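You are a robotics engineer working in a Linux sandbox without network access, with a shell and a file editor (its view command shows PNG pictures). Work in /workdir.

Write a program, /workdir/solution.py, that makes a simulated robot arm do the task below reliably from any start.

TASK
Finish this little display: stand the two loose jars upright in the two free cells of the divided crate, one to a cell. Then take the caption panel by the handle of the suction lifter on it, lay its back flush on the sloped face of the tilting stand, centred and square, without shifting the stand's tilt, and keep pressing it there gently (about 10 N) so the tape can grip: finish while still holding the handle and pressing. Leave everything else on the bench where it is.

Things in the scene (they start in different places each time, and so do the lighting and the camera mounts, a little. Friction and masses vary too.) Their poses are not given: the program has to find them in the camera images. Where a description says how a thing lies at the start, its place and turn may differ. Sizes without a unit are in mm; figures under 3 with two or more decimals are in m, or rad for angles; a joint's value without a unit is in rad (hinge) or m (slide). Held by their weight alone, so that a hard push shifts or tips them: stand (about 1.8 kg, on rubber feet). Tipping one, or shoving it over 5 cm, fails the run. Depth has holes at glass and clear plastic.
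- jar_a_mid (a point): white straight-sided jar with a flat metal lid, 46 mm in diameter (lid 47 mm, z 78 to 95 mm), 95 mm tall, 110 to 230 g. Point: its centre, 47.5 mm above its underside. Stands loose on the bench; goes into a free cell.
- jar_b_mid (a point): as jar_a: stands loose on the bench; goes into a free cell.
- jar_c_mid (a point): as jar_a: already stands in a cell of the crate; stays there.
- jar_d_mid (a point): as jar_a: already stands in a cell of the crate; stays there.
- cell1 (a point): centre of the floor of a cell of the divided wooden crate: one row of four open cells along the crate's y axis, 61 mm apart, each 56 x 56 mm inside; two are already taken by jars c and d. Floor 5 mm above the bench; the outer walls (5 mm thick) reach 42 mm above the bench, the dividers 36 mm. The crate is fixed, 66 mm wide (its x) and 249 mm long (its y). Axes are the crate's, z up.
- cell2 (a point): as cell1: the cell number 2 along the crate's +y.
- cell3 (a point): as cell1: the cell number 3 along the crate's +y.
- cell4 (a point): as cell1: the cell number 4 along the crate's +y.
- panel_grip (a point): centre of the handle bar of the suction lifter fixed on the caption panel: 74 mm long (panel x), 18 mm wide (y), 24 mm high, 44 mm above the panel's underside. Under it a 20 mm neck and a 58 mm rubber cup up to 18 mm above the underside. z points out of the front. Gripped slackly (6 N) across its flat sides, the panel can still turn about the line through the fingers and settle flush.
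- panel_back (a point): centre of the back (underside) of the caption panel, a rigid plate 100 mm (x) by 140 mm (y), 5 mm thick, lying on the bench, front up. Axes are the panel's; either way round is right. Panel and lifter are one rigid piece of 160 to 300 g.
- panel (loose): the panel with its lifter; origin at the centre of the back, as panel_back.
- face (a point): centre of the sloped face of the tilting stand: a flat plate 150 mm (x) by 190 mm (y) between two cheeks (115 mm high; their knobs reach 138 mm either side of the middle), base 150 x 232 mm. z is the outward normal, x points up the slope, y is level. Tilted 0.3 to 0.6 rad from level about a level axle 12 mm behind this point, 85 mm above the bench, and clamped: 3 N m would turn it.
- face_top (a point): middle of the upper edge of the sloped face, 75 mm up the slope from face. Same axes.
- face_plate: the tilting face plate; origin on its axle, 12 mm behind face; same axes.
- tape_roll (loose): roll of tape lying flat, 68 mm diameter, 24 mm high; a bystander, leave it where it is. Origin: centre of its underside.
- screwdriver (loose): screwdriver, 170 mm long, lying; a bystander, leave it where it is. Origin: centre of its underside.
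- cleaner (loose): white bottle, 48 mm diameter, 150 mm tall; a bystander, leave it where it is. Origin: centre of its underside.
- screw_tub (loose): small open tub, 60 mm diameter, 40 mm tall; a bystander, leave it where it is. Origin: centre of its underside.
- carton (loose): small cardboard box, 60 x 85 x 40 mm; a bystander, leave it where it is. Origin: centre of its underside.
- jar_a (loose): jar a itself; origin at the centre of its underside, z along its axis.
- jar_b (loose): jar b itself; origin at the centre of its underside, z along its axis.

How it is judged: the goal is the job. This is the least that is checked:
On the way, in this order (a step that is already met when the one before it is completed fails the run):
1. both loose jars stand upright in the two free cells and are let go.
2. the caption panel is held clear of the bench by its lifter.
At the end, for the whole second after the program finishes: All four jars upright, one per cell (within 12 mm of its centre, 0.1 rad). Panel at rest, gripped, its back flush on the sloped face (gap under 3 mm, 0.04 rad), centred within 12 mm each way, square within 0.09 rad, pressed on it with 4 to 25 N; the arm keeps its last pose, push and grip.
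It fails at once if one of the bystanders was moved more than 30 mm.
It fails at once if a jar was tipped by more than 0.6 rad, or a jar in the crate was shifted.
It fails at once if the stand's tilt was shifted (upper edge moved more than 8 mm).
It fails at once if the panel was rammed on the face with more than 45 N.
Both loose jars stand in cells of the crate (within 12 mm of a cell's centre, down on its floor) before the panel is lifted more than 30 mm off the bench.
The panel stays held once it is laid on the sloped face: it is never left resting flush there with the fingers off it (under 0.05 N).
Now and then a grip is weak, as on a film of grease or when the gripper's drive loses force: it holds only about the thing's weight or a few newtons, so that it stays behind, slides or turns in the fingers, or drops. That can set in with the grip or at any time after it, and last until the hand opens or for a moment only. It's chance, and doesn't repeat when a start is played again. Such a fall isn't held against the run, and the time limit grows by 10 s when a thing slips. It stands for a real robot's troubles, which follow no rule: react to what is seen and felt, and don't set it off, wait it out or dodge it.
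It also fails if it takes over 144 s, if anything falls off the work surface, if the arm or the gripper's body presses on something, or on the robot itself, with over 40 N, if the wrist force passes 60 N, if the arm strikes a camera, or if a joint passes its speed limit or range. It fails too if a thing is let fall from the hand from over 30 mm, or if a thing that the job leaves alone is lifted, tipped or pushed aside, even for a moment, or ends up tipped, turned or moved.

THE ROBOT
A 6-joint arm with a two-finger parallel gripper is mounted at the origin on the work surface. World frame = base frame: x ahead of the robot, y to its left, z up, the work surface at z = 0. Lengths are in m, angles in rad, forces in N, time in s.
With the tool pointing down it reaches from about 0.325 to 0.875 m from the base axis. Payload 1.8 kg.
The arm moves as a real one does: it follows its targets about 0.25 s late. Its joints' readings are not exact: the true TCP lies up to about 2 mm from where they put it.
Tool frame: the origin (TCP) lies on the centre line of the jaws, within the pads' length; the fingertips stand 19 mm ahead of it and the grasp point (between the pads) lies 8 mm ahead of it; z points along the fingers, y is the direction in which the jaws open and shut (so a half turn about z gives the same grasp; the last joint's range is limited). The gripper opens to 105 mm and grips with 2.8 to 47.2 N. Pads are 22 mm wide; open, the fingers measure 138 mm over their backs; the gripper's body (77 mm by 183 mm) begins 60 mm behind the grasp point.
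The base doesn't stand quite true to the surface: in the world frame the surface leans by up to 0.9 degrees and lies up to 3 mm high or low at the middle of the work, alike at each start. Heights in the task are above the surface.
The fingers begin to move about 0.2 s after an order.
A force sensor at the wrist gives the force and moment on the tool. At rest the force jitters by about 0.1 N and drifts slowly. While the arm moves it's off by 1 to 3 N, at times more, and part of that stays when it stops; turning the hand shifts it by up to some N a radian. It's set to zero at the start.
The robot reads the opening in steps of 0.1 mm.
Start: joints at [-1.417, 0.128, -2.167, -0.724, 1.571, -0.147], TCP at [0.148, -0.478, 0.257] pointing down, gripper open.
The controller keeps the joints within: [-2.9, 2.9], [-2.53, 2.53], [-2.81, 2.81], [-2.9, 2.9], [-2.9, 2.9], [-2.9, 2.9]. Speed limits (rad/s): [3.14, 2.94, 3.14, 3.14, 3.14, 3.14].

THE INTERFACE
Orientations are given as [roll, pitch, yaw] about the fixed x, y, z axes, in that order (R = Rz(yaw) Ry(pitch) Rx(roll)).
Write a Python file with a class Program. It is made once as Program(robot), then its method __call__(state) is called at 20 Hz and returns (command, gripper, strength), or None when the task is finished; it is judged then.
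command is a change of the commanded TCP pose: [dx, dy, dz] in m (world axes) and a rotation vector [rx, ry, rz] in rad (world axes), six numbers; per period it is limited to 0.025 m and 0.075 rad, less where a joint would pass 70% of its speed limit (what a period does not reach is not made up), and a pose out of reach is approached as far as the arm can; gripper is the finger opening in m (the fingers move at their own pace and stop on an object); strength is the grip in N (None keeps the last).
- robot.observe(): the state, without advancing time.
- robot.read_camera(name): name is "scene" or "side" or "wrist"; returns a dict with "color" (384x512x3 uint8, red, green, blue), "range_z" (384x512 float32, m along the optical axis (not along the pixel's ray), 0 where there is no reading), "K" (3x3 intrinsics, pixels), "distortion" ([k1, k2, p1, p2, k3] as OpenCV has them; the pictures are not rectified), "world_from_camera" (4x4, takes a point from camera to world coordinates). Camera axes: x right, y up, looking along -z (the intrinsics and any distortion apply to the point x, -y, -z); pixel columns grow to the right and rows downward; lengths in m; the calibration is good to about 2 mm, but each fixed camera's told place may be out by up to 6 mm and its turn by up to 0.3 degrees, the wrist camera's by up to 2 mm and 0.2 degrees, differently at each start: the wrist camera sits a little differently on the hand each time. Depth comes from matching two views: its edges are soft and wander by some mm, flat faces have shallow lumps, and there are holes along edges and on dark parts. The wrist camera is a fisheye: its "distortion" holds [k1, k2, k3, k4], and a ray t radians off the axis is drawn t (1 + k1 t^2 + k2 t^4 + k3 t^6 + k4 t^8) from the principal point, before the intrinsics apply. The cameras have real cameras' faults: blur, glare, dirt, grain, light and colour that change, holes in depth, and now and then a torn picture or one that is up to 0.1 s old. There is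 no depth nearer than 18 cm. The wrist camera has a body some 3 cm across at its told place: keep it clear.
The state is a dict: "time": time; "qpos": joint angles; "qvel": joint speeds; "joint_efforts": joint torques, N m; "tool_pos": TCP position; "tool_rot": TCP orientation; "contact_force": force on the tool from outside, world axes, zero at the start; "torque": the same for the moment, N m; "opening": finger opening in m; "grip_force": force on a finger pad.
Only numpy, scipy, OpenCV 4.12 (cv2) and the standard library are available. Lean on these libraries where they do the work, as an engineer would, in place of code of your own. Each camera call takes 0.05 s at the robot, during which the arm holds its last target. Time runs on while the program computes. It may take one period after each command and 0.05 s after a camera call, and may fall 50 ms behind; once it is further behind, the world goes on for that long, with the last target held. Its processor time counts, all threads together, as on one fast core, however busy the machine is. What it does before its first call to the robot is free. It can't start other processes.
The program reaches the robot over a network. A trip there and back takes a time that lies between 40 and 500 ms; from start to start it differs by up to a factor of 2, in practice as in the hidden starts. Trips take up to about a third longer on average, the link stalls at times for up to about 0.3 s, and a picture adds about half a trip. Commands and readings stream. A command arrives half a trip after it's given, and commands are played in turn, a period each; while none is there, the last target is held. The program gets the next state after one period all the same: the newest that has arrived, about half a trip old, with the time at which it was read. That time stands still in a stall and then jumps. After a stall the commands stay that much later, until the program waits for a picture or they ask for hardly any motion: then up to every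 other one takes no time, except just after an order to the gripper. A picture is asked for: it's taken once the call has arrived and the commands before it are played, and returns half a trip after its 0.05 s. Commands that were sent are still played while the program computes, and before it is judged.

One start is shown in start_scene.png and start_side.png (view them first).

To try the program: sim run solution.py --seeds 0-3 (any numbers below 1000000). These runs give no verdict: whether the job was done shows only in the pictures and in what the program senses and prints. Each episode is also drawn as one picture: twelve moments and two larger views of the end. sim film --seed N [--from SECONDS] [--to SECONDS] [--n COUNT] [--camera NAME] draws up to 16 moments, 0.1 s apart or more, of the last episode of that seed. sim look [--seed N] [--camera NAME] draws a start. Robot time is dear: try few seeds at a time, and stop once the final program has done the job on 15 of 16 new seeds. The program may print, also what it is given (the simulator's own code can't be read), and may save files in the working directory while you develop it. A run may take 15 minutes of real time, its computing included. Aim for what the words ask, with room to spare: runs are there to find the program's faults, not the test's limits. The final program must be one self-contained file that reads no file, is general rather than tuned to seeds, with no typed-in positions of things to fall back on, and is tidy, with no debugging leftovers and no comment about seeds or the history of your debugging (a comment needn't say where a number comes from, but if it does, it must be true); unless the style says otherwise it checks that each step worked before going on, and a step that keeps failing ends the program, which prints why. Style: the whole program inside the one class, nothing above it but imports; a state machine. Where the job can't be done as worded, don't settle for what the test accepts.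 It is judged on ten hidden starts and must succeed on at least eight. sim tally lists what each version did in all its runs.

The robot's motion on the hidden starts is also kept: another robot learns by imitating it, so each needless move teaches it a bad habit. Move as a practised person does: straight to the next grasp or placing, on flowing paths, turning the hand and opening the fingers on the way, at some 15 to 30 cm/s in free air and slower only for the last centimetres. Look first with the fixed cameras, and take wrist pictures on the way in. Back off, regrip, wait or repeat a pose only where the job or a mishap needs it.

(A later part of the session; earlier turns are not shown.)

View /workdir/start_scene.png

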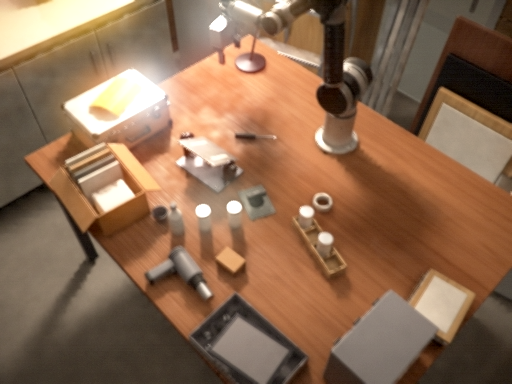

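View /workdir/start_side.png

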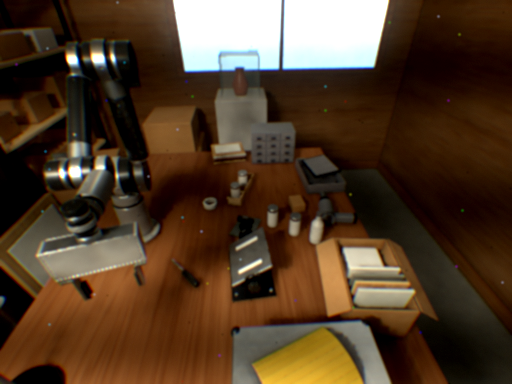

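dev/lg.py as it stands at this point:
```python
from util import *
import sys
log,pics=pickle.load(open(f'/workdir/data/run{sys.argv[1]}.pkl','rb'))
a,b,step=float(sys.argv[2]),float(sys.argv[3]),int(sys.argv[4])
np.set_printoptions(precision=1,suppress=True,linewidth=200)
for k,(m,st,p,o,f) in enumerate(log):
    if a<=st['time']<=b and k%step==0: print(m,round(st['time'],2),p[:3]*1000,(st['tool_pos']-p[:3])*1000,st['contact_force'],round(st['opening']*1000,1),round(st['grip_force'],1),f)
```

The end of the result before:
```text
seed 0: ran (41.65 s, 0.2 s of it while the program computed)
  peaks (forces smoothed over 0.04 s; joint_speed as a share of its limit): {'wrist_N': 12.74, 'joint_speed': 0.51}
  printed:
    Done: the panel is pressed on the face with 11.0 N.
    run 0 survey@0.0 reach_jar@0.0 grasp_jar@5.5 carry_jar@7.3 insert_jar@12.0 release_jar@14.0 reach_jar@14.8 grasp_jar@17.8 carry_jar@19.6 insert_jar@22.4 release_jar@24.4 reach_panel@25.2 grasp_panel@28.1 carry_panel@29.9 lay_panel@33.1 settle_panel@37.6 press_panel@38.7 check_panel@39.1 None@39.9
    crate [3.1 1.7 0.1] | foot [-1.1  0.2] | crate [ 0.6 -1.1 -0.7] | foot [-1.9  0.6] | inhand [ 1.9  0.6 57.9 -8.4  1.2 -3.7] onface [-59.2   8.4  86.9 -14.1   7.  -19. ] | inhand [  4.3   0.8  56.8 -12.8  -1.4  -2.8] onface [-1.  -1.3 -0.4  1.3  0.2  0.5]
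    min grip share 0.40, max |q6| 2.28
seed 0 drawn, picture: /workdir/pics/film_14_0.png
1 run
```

View /workdir/pics/film_14_0.png

```bash
cd /workdir; python3 dev/lg.py 0 4 15.5 3; python3 dev/lg.py 0 32.5 41 3
```

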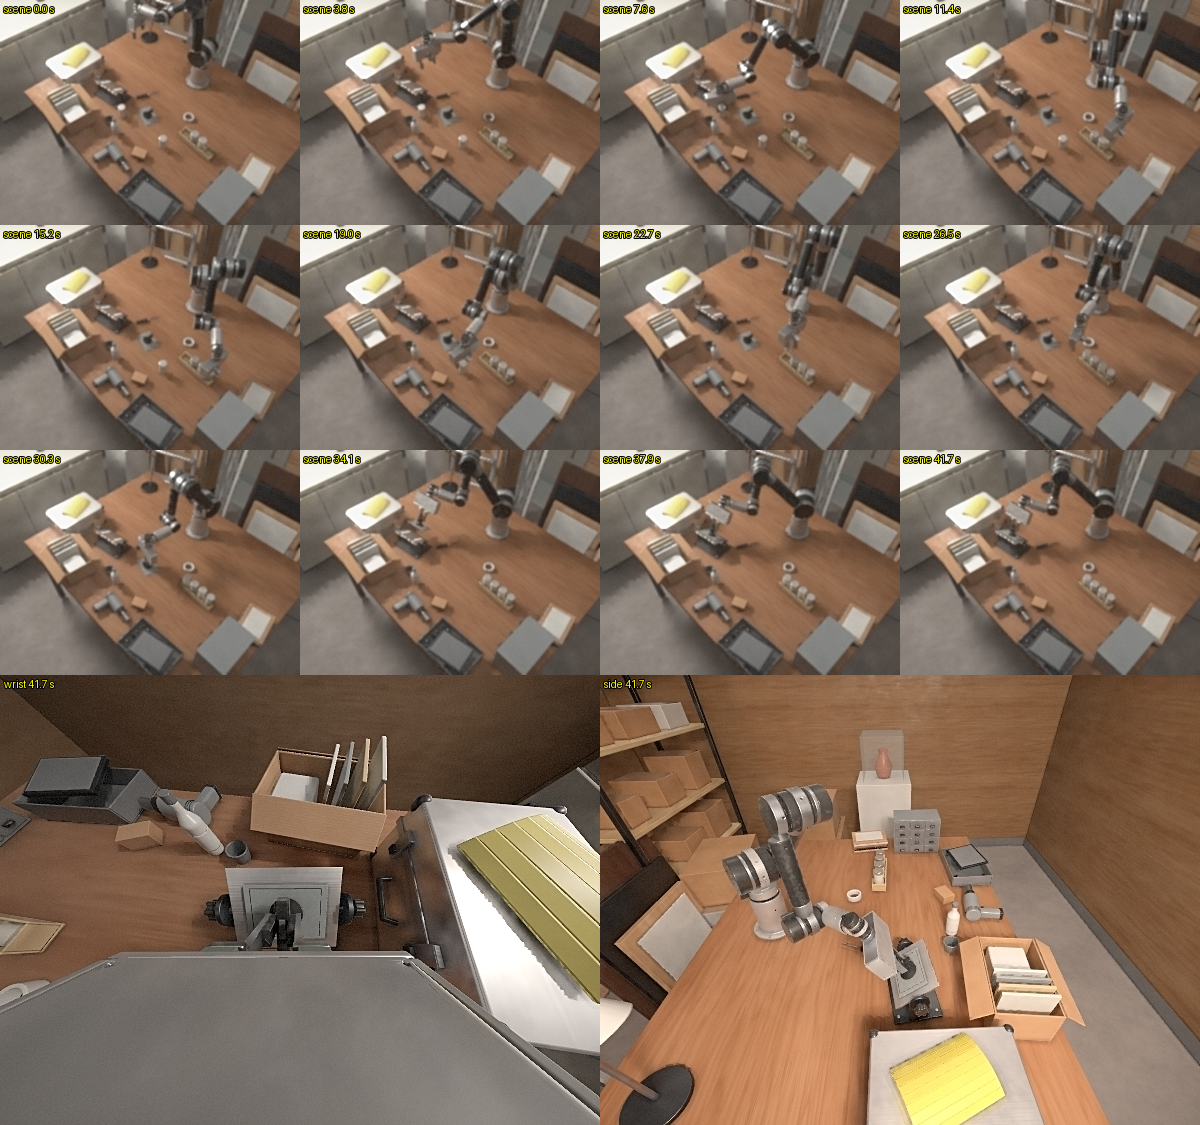

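```text
reach_jar 4.04 [ 607.6 -136.3  189.8] [-131.  -101.1   74. ] [ 2.2 -1.4  0.8] 76.0 0.0 16.0
reach_jar 4.19 [ 608.  -136.   171.5] [-100.6  -78.7   92.5] [ 3.4 -2.6  0.3] 76.0 0.0 16.0
reach_jar 4.34 [ 608.  -136.   167.1] [-69.5 -56.1  94.6] [ 2.2 -2.1 -0.1] 76.0 0.0 16.0
reach_jar 4.49 [ 608.  -136.   167.1] [-41.  -33.1  80.2] [ 3.1 -0.6 -0.2] 76.0 0.0 16.0
reach_jar 4.63 [ 608.  -136.   167.1] [-18.  -15.9  58.6] [ 4.3 -1.2 -0.2] 76.0 0.0 16.0
grasp_jar 5.55 [ 608.1 -136.   165.7] [ 0.3 -0.6  3. ] [ 3.1 -1.9  0.3] 76.0 0.0 16.0
grasp_jar 5.69 [ 608.6 -136.4  154.3] [-0.4 -0.2 14.1] [ 3.1 -1.9  0.2] 76.0 0.0 16.0
grasp_jar 5.85 [ 609.7 -137.   132.7] [-1.5  0.5 35.4] [ 3.1 -1.9  0. ] 76.0 0.0 16.0
grasp_jar 6.0 [ 610.8 -137.7  109.8] [-2.7  1.2 58.2] [ 3.3 -1.9  0.1] 76.0 0.0 16.0
grasp_jar 6.15 [ 611.9 -138.4   88.3] [-3.7  1.9 79.7] [ 3.1 -1.9  0.1] 76.0 0.0 16.0
grasp_jar 6.3 [ 612.4 -138.7   76.9] [-3.8  2.  89. ] [ 2.6 -2.3  0.5] 76.0 0.0 16.0
grasp_jar 6.45 [ 612.5 -138.8   75.4] [-3.   1.8 79.3] [ 2.9 -1.6  0.3] 76.0 0.0 16.0
grasp_jar 6.6 [ 612.5 -138.8   75.4] [-2.4  1.6 58.9] [ 2.6 -2.3 -0.1] 76.0 0.0 16.0
grasp_jar 6.75 [ 612.5 -138.8   75.4] [-1.5  1.2 36.4] [ 3.1 -2.2  0.2] 76.0 0.0 16.0
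grasp_jar 6.9 [ 612.5 -138.8   75.4] [-1.1  1.1 15.6] [ 2.6 -1.9  1. ] 76.0 0.0 16.0
grasp_jar 7.05 [ 612.5 -138.8   75.4] [-1.2  1.1  3.7] [ 3.  -2.2 -0.1] 76.0 0.0 16.0
grasp_jar 7.2 [ 612.5 -138.8   75.4] [-0.6  0.9  1.6] [ 3.  -1.7  0.1] 68.3 0.0 16.0
carry_jar 7.35 [ 612.5 -138.8   75.8] [-0.1  0.8  1.3] [ 2.9 -1.1  1.4] 45.6 15.9 16.0
carry_jar 7.5 [ 612.5 -138.8   84.9] [-0.   0.7 -7.8] [ 1.3 -1.2  6.5] 45.6 16.0 16.0
carry_jar 7.65 [ 612.5 -138.8  108.6] [  0.1   0.7 -31.6] [ 1.2 -1.1  6.9] 45.6 16.0 16.0
carry_jar 7.8 [ 612.5 -138.8  137. ] [  0.1   0.7 -60. ] [ 1.3 -1.   6.9] 45.6 16.0 16.0
carry_jar 7.95 [ 612.5 -138.8  165.4] [  0.1   0.7 -88.4] [ 1.2 -1.   6.9] 45.6 16.0 16.0
carry_jar 8.1 [ 610.6 -132.8  193.8] [   2.    -5.3 -116.8] [ 1.3 -0.9  7. ] 45.6 16.0 16.0
carry_jar 8.25 [ 602.8 -107.9  217.6] [   7.5  -29.3 -137.2] [ 3.  -2.3 -3.6] 45.6 16.0 16.0
carry_jar 8.39 [591.4 -71.9 226.6] [  18.4  -65.1 -125.2] [ 2.7 -2.  -1.6] 45.6 16.0 16.0
carry_jar 8.55 [579.9 -35.5 227. ] [  30.7 -101.9  -96.4] [ 3.4 -2.4 -2.5] 45.6 16.0 16.0
carry_jar 8.7 [568.4   1.  227. ] [  42.1 -138.3  -68.6] [ 3.1 -2.9 -1.8] 45.6 16.0 16.0
carry_jar 8.85 [556.8  37.4 227. ] [  50.5 -170.2  -41.1] [ 1.8 -2.3 -3.4] 45.6 16.0 16.0
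carry_jar 9.0 [545.3  73.9 227. ] [  59.9 -186.2  -13.1] [ 3.4 -3.5  0.1] 45.6 15.9 16.0
carry_jar 9.15 [533.8 110.3 227. ] [  61.8 -190.    -1.2] [ 3.7 -2.  -1.1] 45.6 15.9 16.0
carry_jar 9.3 [522.3 146.8 227. ] [  60.9 -190.4    0.1] [ 2.6 -2.2 -2.6] 45.6 15.9 16.0
carry_jar 9.45 [510.8 183.2 227. ] [  60.3 -190.4   -0.3] [ 3.  -1.5 -1. ] 45.6 15.9 16.0
carry_jar 9.6 [499.3 219.7 227. ] [  60.6 -190.4   -0. ] [ 4.4 -2.4 -0.3] 45.6 15.9 16.0
carry_jar 9.75 [487.7 256.1 227. ] [  60.9 -190.3    0.1] [ 2.6 -2.  -2. ] 45.6 15.9 16.0
carry_jar 9.9 [476.2 292.6 227. ] [  61.1 -190.3    0.1] [ 1.5 -0.6 -2.7] 45.6 15.9 16.0
carry_jar 10.05 [464.7 329.  227. ] [  61.4 -190.2    0.1] [ 2.3  0.1 -2.5] 45.6 15.9 16.0
carry_jar 10.2 [453.2 365.5 227. ] [  61.4 -190.3    0.1] [ 2.  -0.1 -2.7] 45.6 15.9 16.0
carry_jar 10.35 [441.7 401.9 227. ] [  59.3 -190.9    0.2] [ 2.4 -2.2 -2.9] 45.6 15.9 16.0
carry_jar 10.49 [432.1 432.4 224.6] [  58.1 -187.1    4.8] [ 2.6 -1.9 -1.8] 45.6 15.9 16.0
carry_jar 10.65 [428.4 444.  212.7] [  50.6 -160.1   17.6] [ 2.7 -1.8 -1.2] 45.6 15.9 16.0
carry_jar 10.8 [428.2 444.5 207. ] [  39.5 -124.2   23.1] [ 0.6 -2.5 -1.6] 45.6 15.9 16.0
carry_jar 10.95 [428.2 444.5 207. ] [ 28.3 -87.8  23.2] [ 2.9 -1.6 -2.1] 45.6 15.9 16.0
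carry_jar 11.09 [428.2 444.5 207. ] [ 17.8 -53.9  23.2] [ 2.  -1.8 -2.2] 45.6 15.9 16.0
insert_jar 12.01 [428.3 444.5 205.6] [ 0.1 -0.7  2.5] [ 1.6 -0.7 -2.3] 45.6 15.9 16.0
insert_jar 12.16 [428.8 444.6 194. ] [-0.5 -0.7 13.9] [ 1.6 -0.4 -2.1] 45.6 15.9 16.0
insert_jar 12.31 [429.7 444.7 172.3] [-1.4 -0.8 35.6] [ 1.5 -0.5 -2. ] 45.6 15.9 16.0
insert_jar 12.46 [430.7 444.9 149.5] [-2.4 -1.  58.4] [ 1.5 -0.4 -2.1] 45.6 15.9 16.0
insert_jar 12.61 [431.3 445.  130.5] [-3.  -1.  77.4] [ 1.5 -0.4 -2. ] 45.6 15.9 16.0
insert_jar 12.76 [431.5 445.1 118.1] [-1.9 -0.1 88.6] [ 1.2 -0.5 -1.4] 45.6 15.9 16.0
insert_jar 12.91 [431.5 445.1 109.3] [ 0.7  2.1 89.1] [ 1.8 -0.4 -1.3] 45.6 15.9 16.0
insert_jar 13.06 [431.5 445.1 100.5] [ 0.3  1.7 76.4] [ 1.5 -0.3 -1.5] 45.6 15.9 16.0
insert_jar 13.21 [431.5 445.1  91.7] [ 0.8  2.1 63.2] [ 1.8 -0.8 -1.8] 45.6 15.9 16.0
insert_jar 13.36 [431.5 445.1  83.1] [ 0.9  2.2 52.5] [ 2.2 -0.5 -2.4] 45.6 15.9 16.0
insert_jar 13.5 [431.5 445.1  79.9] [-0.   1.5 42.4] [ 1.1 -0.2 -2.4] 45.6 15.9 16.0
insert_jar 13.65 [431.5 445.1  79.9] [-0.3  1.2 32.8] [ 1.1 -0.5 -2.2] 45.6 15.9 16.0
insert_jar 13.81 [431.5 445.1  79.9] [-0.6  1.  23.1] [ 1.  -0.8 -1.6] 45.6 15.9 16.0
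insert_jar 13.96 [431.5 445.1  79.9] [-0.8  0.8 13.8] [ 0.4 -0.6 -1.2] 45.6 15.9 16.0
release_jar 14.11 [431.5 445.1  79.9] [-1.1  0.5  5.4] [ 1.5 -0.3 -1.7] 45.6 15.9 16.0
release_jar 14.26 [431.5 445.1  79.9] [-0.8  0.9  2.5] [-0.  -1.1  5.1] 45.6 16.0 16.0
release_jar 14.41 [431.5 445.1  79.9] [-0.4  0.9  2.5] [-0.4 -0.7  5.4] 45.6 16.0 16.0
release_jar 14.56 [431.5 445.1  79.9] [0.3 0.6 2.5] [-0.7  0.   6.5] 45.6 16.0 16.0
release_jar 14.71 [431.5 445.1  79.9] [0.3 0.4 2.4] [ 1.6 -0.3  0.1] 47.0 0.0 16.0
reach_jar 14.86 [431.5 445.1  84.5] [ 0.1  0.3 -3.1] [ 1.3 -0.6 -0.1] 70.2 0.0 16.0
reach_jar 15.01 [431.5 445.1 103.7] [  0.3  -0.1 -22.5] [ 1.2 -0.5  0.1] 75.7 0.0 16.0
reach_jar 15.16 [431.5 445.1 131.4] [  0.8  -0.5 -50.2] [ 1.3 -0.4  0.1] 76.0 0.0 16.0
reach_jar 15.31 [434.9 439.8 154.9] [ -2.6   4.6 -73.7] [ 1.3 -0.5  0.2] 76.0 0.0 16.0
reach_jar 15.46 [449.1 418.2 163.8] [-16.8  26.3 -82.6] [ 1.4 -0.4  0.3] 76.0 0.0 16.0
lay_panel 33.17 [ 411.7 -342.3  178.8] [-1.3  0.   1.4] [-4.1 -2.5 -3.9] 17.9 25.0 25.0
lay_panel 33.32 [ 423.4 -341.2  176. ] [-13.   -1.5   4.1] [-4.3 -2.6 -3.9] 17.9 25.0 25.0
lay_panel 33.47 [ 445.4 -339.1  170.6] [-35.1  -3.7   9.4] [-4.4 -2.6 -3.9] 17.9 25.0 25.0
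lay_panel 33.62 [ 468.8 -336.8  164.9] [-58.5  -6.1  15.2] [-4.3 -2.5 -4.1] 17.9 25.0 25.0
lay_panel 33.77 [ 488.6 -334.9  159.9] [-78.3  -8.1  20.1] [-4.1 -2.5 -4.1] 17.9 25.0 25.0
lay_panel 33.92 [ 497.3 -334.   156.3] [-85.7 -10.9  23. ] [-5.  -3.3 -3.3] 17.9 25.0 25.0
lay_panel 34.07 [ 499.9 -333.6  152.7] [-77.5 -10.9  22.9] [-4.7 -2.9 -4.2] 17.9 25.0 25.0
lay_panel 34.22 [ 502.4 -333.3  149. ] [-59.   -8.1  21.8] [-5.1 -2.8 -4.4] 17.9 25.0 25.0
lay_panel 34.37 [ 504.4 -333.   145.9] [-38.7  -5.3  18.8] [-4.5 -3.1 -3.3] 17.9 25.0 25.0
lay_panel 34.52 [ 505.2 -332.8  144.7] [-21.3  -3.2  14.9] [-3.5 -2.  -3.6] 17.9 25.0 25.0
lay_panel 34.67 [ 505.3 -332.8  144.6] [-11.2  -1.9  12.1] [-4.1 -2.5 -3.5] 17.9 25.0 25.0
lay_panel 34.82 [ 505.5 -332.8  144.3] [-6.6 -1.5  9.7] [-4.3 -2.4 -3.8] 17.9 25.0 25.0
lay_panel 34.97 [ 505.7 -332.8  144. ] [-3.9 -1.2  6.5] [-4.5 -3.2 -4.3] 17.9 25.0 25.0
lay_panel 35.12 [ 505.9 -332.7  143.6] [-2.1 -0.8  3.5] [-4.1 -3.  -4.1] 17.9 25.0 25.0
lay_panel 35.27 [ 506.1 -332.7  143.3] [-1.3 -0.7  2.6] [-4.5 -3.  -4. ] 17.9 25.0 25.0
lay_panel 35.42 [ 506.3 -332.7  143. ] [-1.  -0.7  2.7] [-4.5 -2.9 -4. ] 17.9 25.0 25.0
lay_panel 35.57 [ 506.5 -332.6  142.7] [-1.  -0.7  2.7] [-4.4 -3.  -4. ] 17.9 25.0 25.0
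lay_panel 35.72 [ 506.7 -332.6  142.4] [-1.  -0.7  2.5] [-4.5 -2.8 -4.1] 17.9 25.0 25.0
lay_panel 35.87 [ 506.9 -332.6  142.1] [-1.  -0.7  2.5] [-4.5 -2.8 -4. ] 17.9 25.0 25.0
lay_panel 36.02 [ 507.1 -332.6  141.8] [-1.  -0.7  2.5] [-4.6 -3.  -3.9] 17.9 25.0 25.0
lay_panel 36.17 [ 507.4 -332.5  141.5] [-1.  -0.7  2.5] [-4.5 -2.8 -3.8] 17.9 25.0 25.0
lay_panel 36.32 [ 507.6 -332.5  141.1] [-1.  -0.7  2.5] [-4.4 -2.9 -3.9] 17.9 25.0 25.0
lay_panel 36.47 [ 507.8 -332.5  140.8] [-1.  -0.7  2.5] [-4.5 -2.8 -4. ] 17.9 25.0 25.0
lay_panel 36.62 [ 508.  -332.4  140.5] [-1.  -0.7  2.5] [-4.6 -2.6 -3.9] 17.9 25.0 25.0
lay_panel 36.77 [ 508.2 -332.4  140.2] [-1.  -0.7  2.5] [-4.6 -2.8 -4. ] 17.9 25.0 25.0
lay_panel 36.92 [ 508.4 -332.4  139.9] [-1.  -0.7  2.4] [-4.3 -2.6 -3.9] 17.9 25.0 25.0
lay_panel 37.07 [ 508.6 -332.3  139.6] [-1.  -0.7  2.5] [-4.4 -2.8 -3.9] 17.9 25.0 25.0
lay_panel 37.22 [ 508.8 -332.3  139.3] [-0.9 -0.7  2.5] [-4.3 -2.9 -3.8] 17.9 25.0 25.0
lay_panel 37.37 [ 509.  -332.3  139. ] [-1.  -0.7  2.5] [-4.4 -2.8 -3.7] 17.9 25.0 25.0
lay_panel 37.52 [ 509.2 -332.2  138.7] [-0.9 -0.8  2.7] [-6.4 -2.9 -1.6] 17.9 25.0 25.0
settle_panel 37.67 [ 509.2 -332.2  138.7] [-0.7 -1.   2.9] [-9.1 -2.6  1.5] 17.9 25.0 6.0
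settle_panel 37.82 [ 509.2 -332.2  138.7] [-0.5 -1.2  2.9] [-11.6  -2.4   4.2] 17.9 25.0 6.0
settle_panel 37.97 [ 509.2 -332.2  138.7] [-0.3 -1.3  3. ] [-13.3  -2.3   6.2] 17.9 25.0 25.0
settle_panel 38.12 [ 509.2 -332.2  138.7] [-0.  -1.5  2.9] [-12.5  -2.1   6.1] 18.0 6.0 25.0
settle_panel 38.27 [ 509.2 -332.2  138.7] [ 0.2 -1.2  2.4] [-4.9 -2.7 -2.4] 18.0 5.1 25.0
settle_panel 38.42 [ 509.2 -332.2  138.7] [ 0.3 -1.2  2.2] [-10.2  -3.1   4.6] 18.0 6.0 25.0
settle_panel 38.57 [ 509.2 -332.2  138.7] [ 0.3 -1.2  2.2] [-10.8  -3.3   5.2] 17.9 25.0 25.0
press_panel 38.72 [ 509.2 -332.2  138.7] [ 0.3 -1.2  2.2] [-10.9  -3.2   5.2] 17.9 25.0 25.0
press_panel 38.86 [ 509.2 -332.2  138.7] [ 0.3 -1.2  2.2] [-10.9  -3.3   5.1] 17.9 25.0 25.0
press_panel 39.02 [ 509.2 -332.2  138.7] [ 0.3 -1.2  2.2] [-10.9  -3.3   5.1] 17.9 25.0 25.0
```

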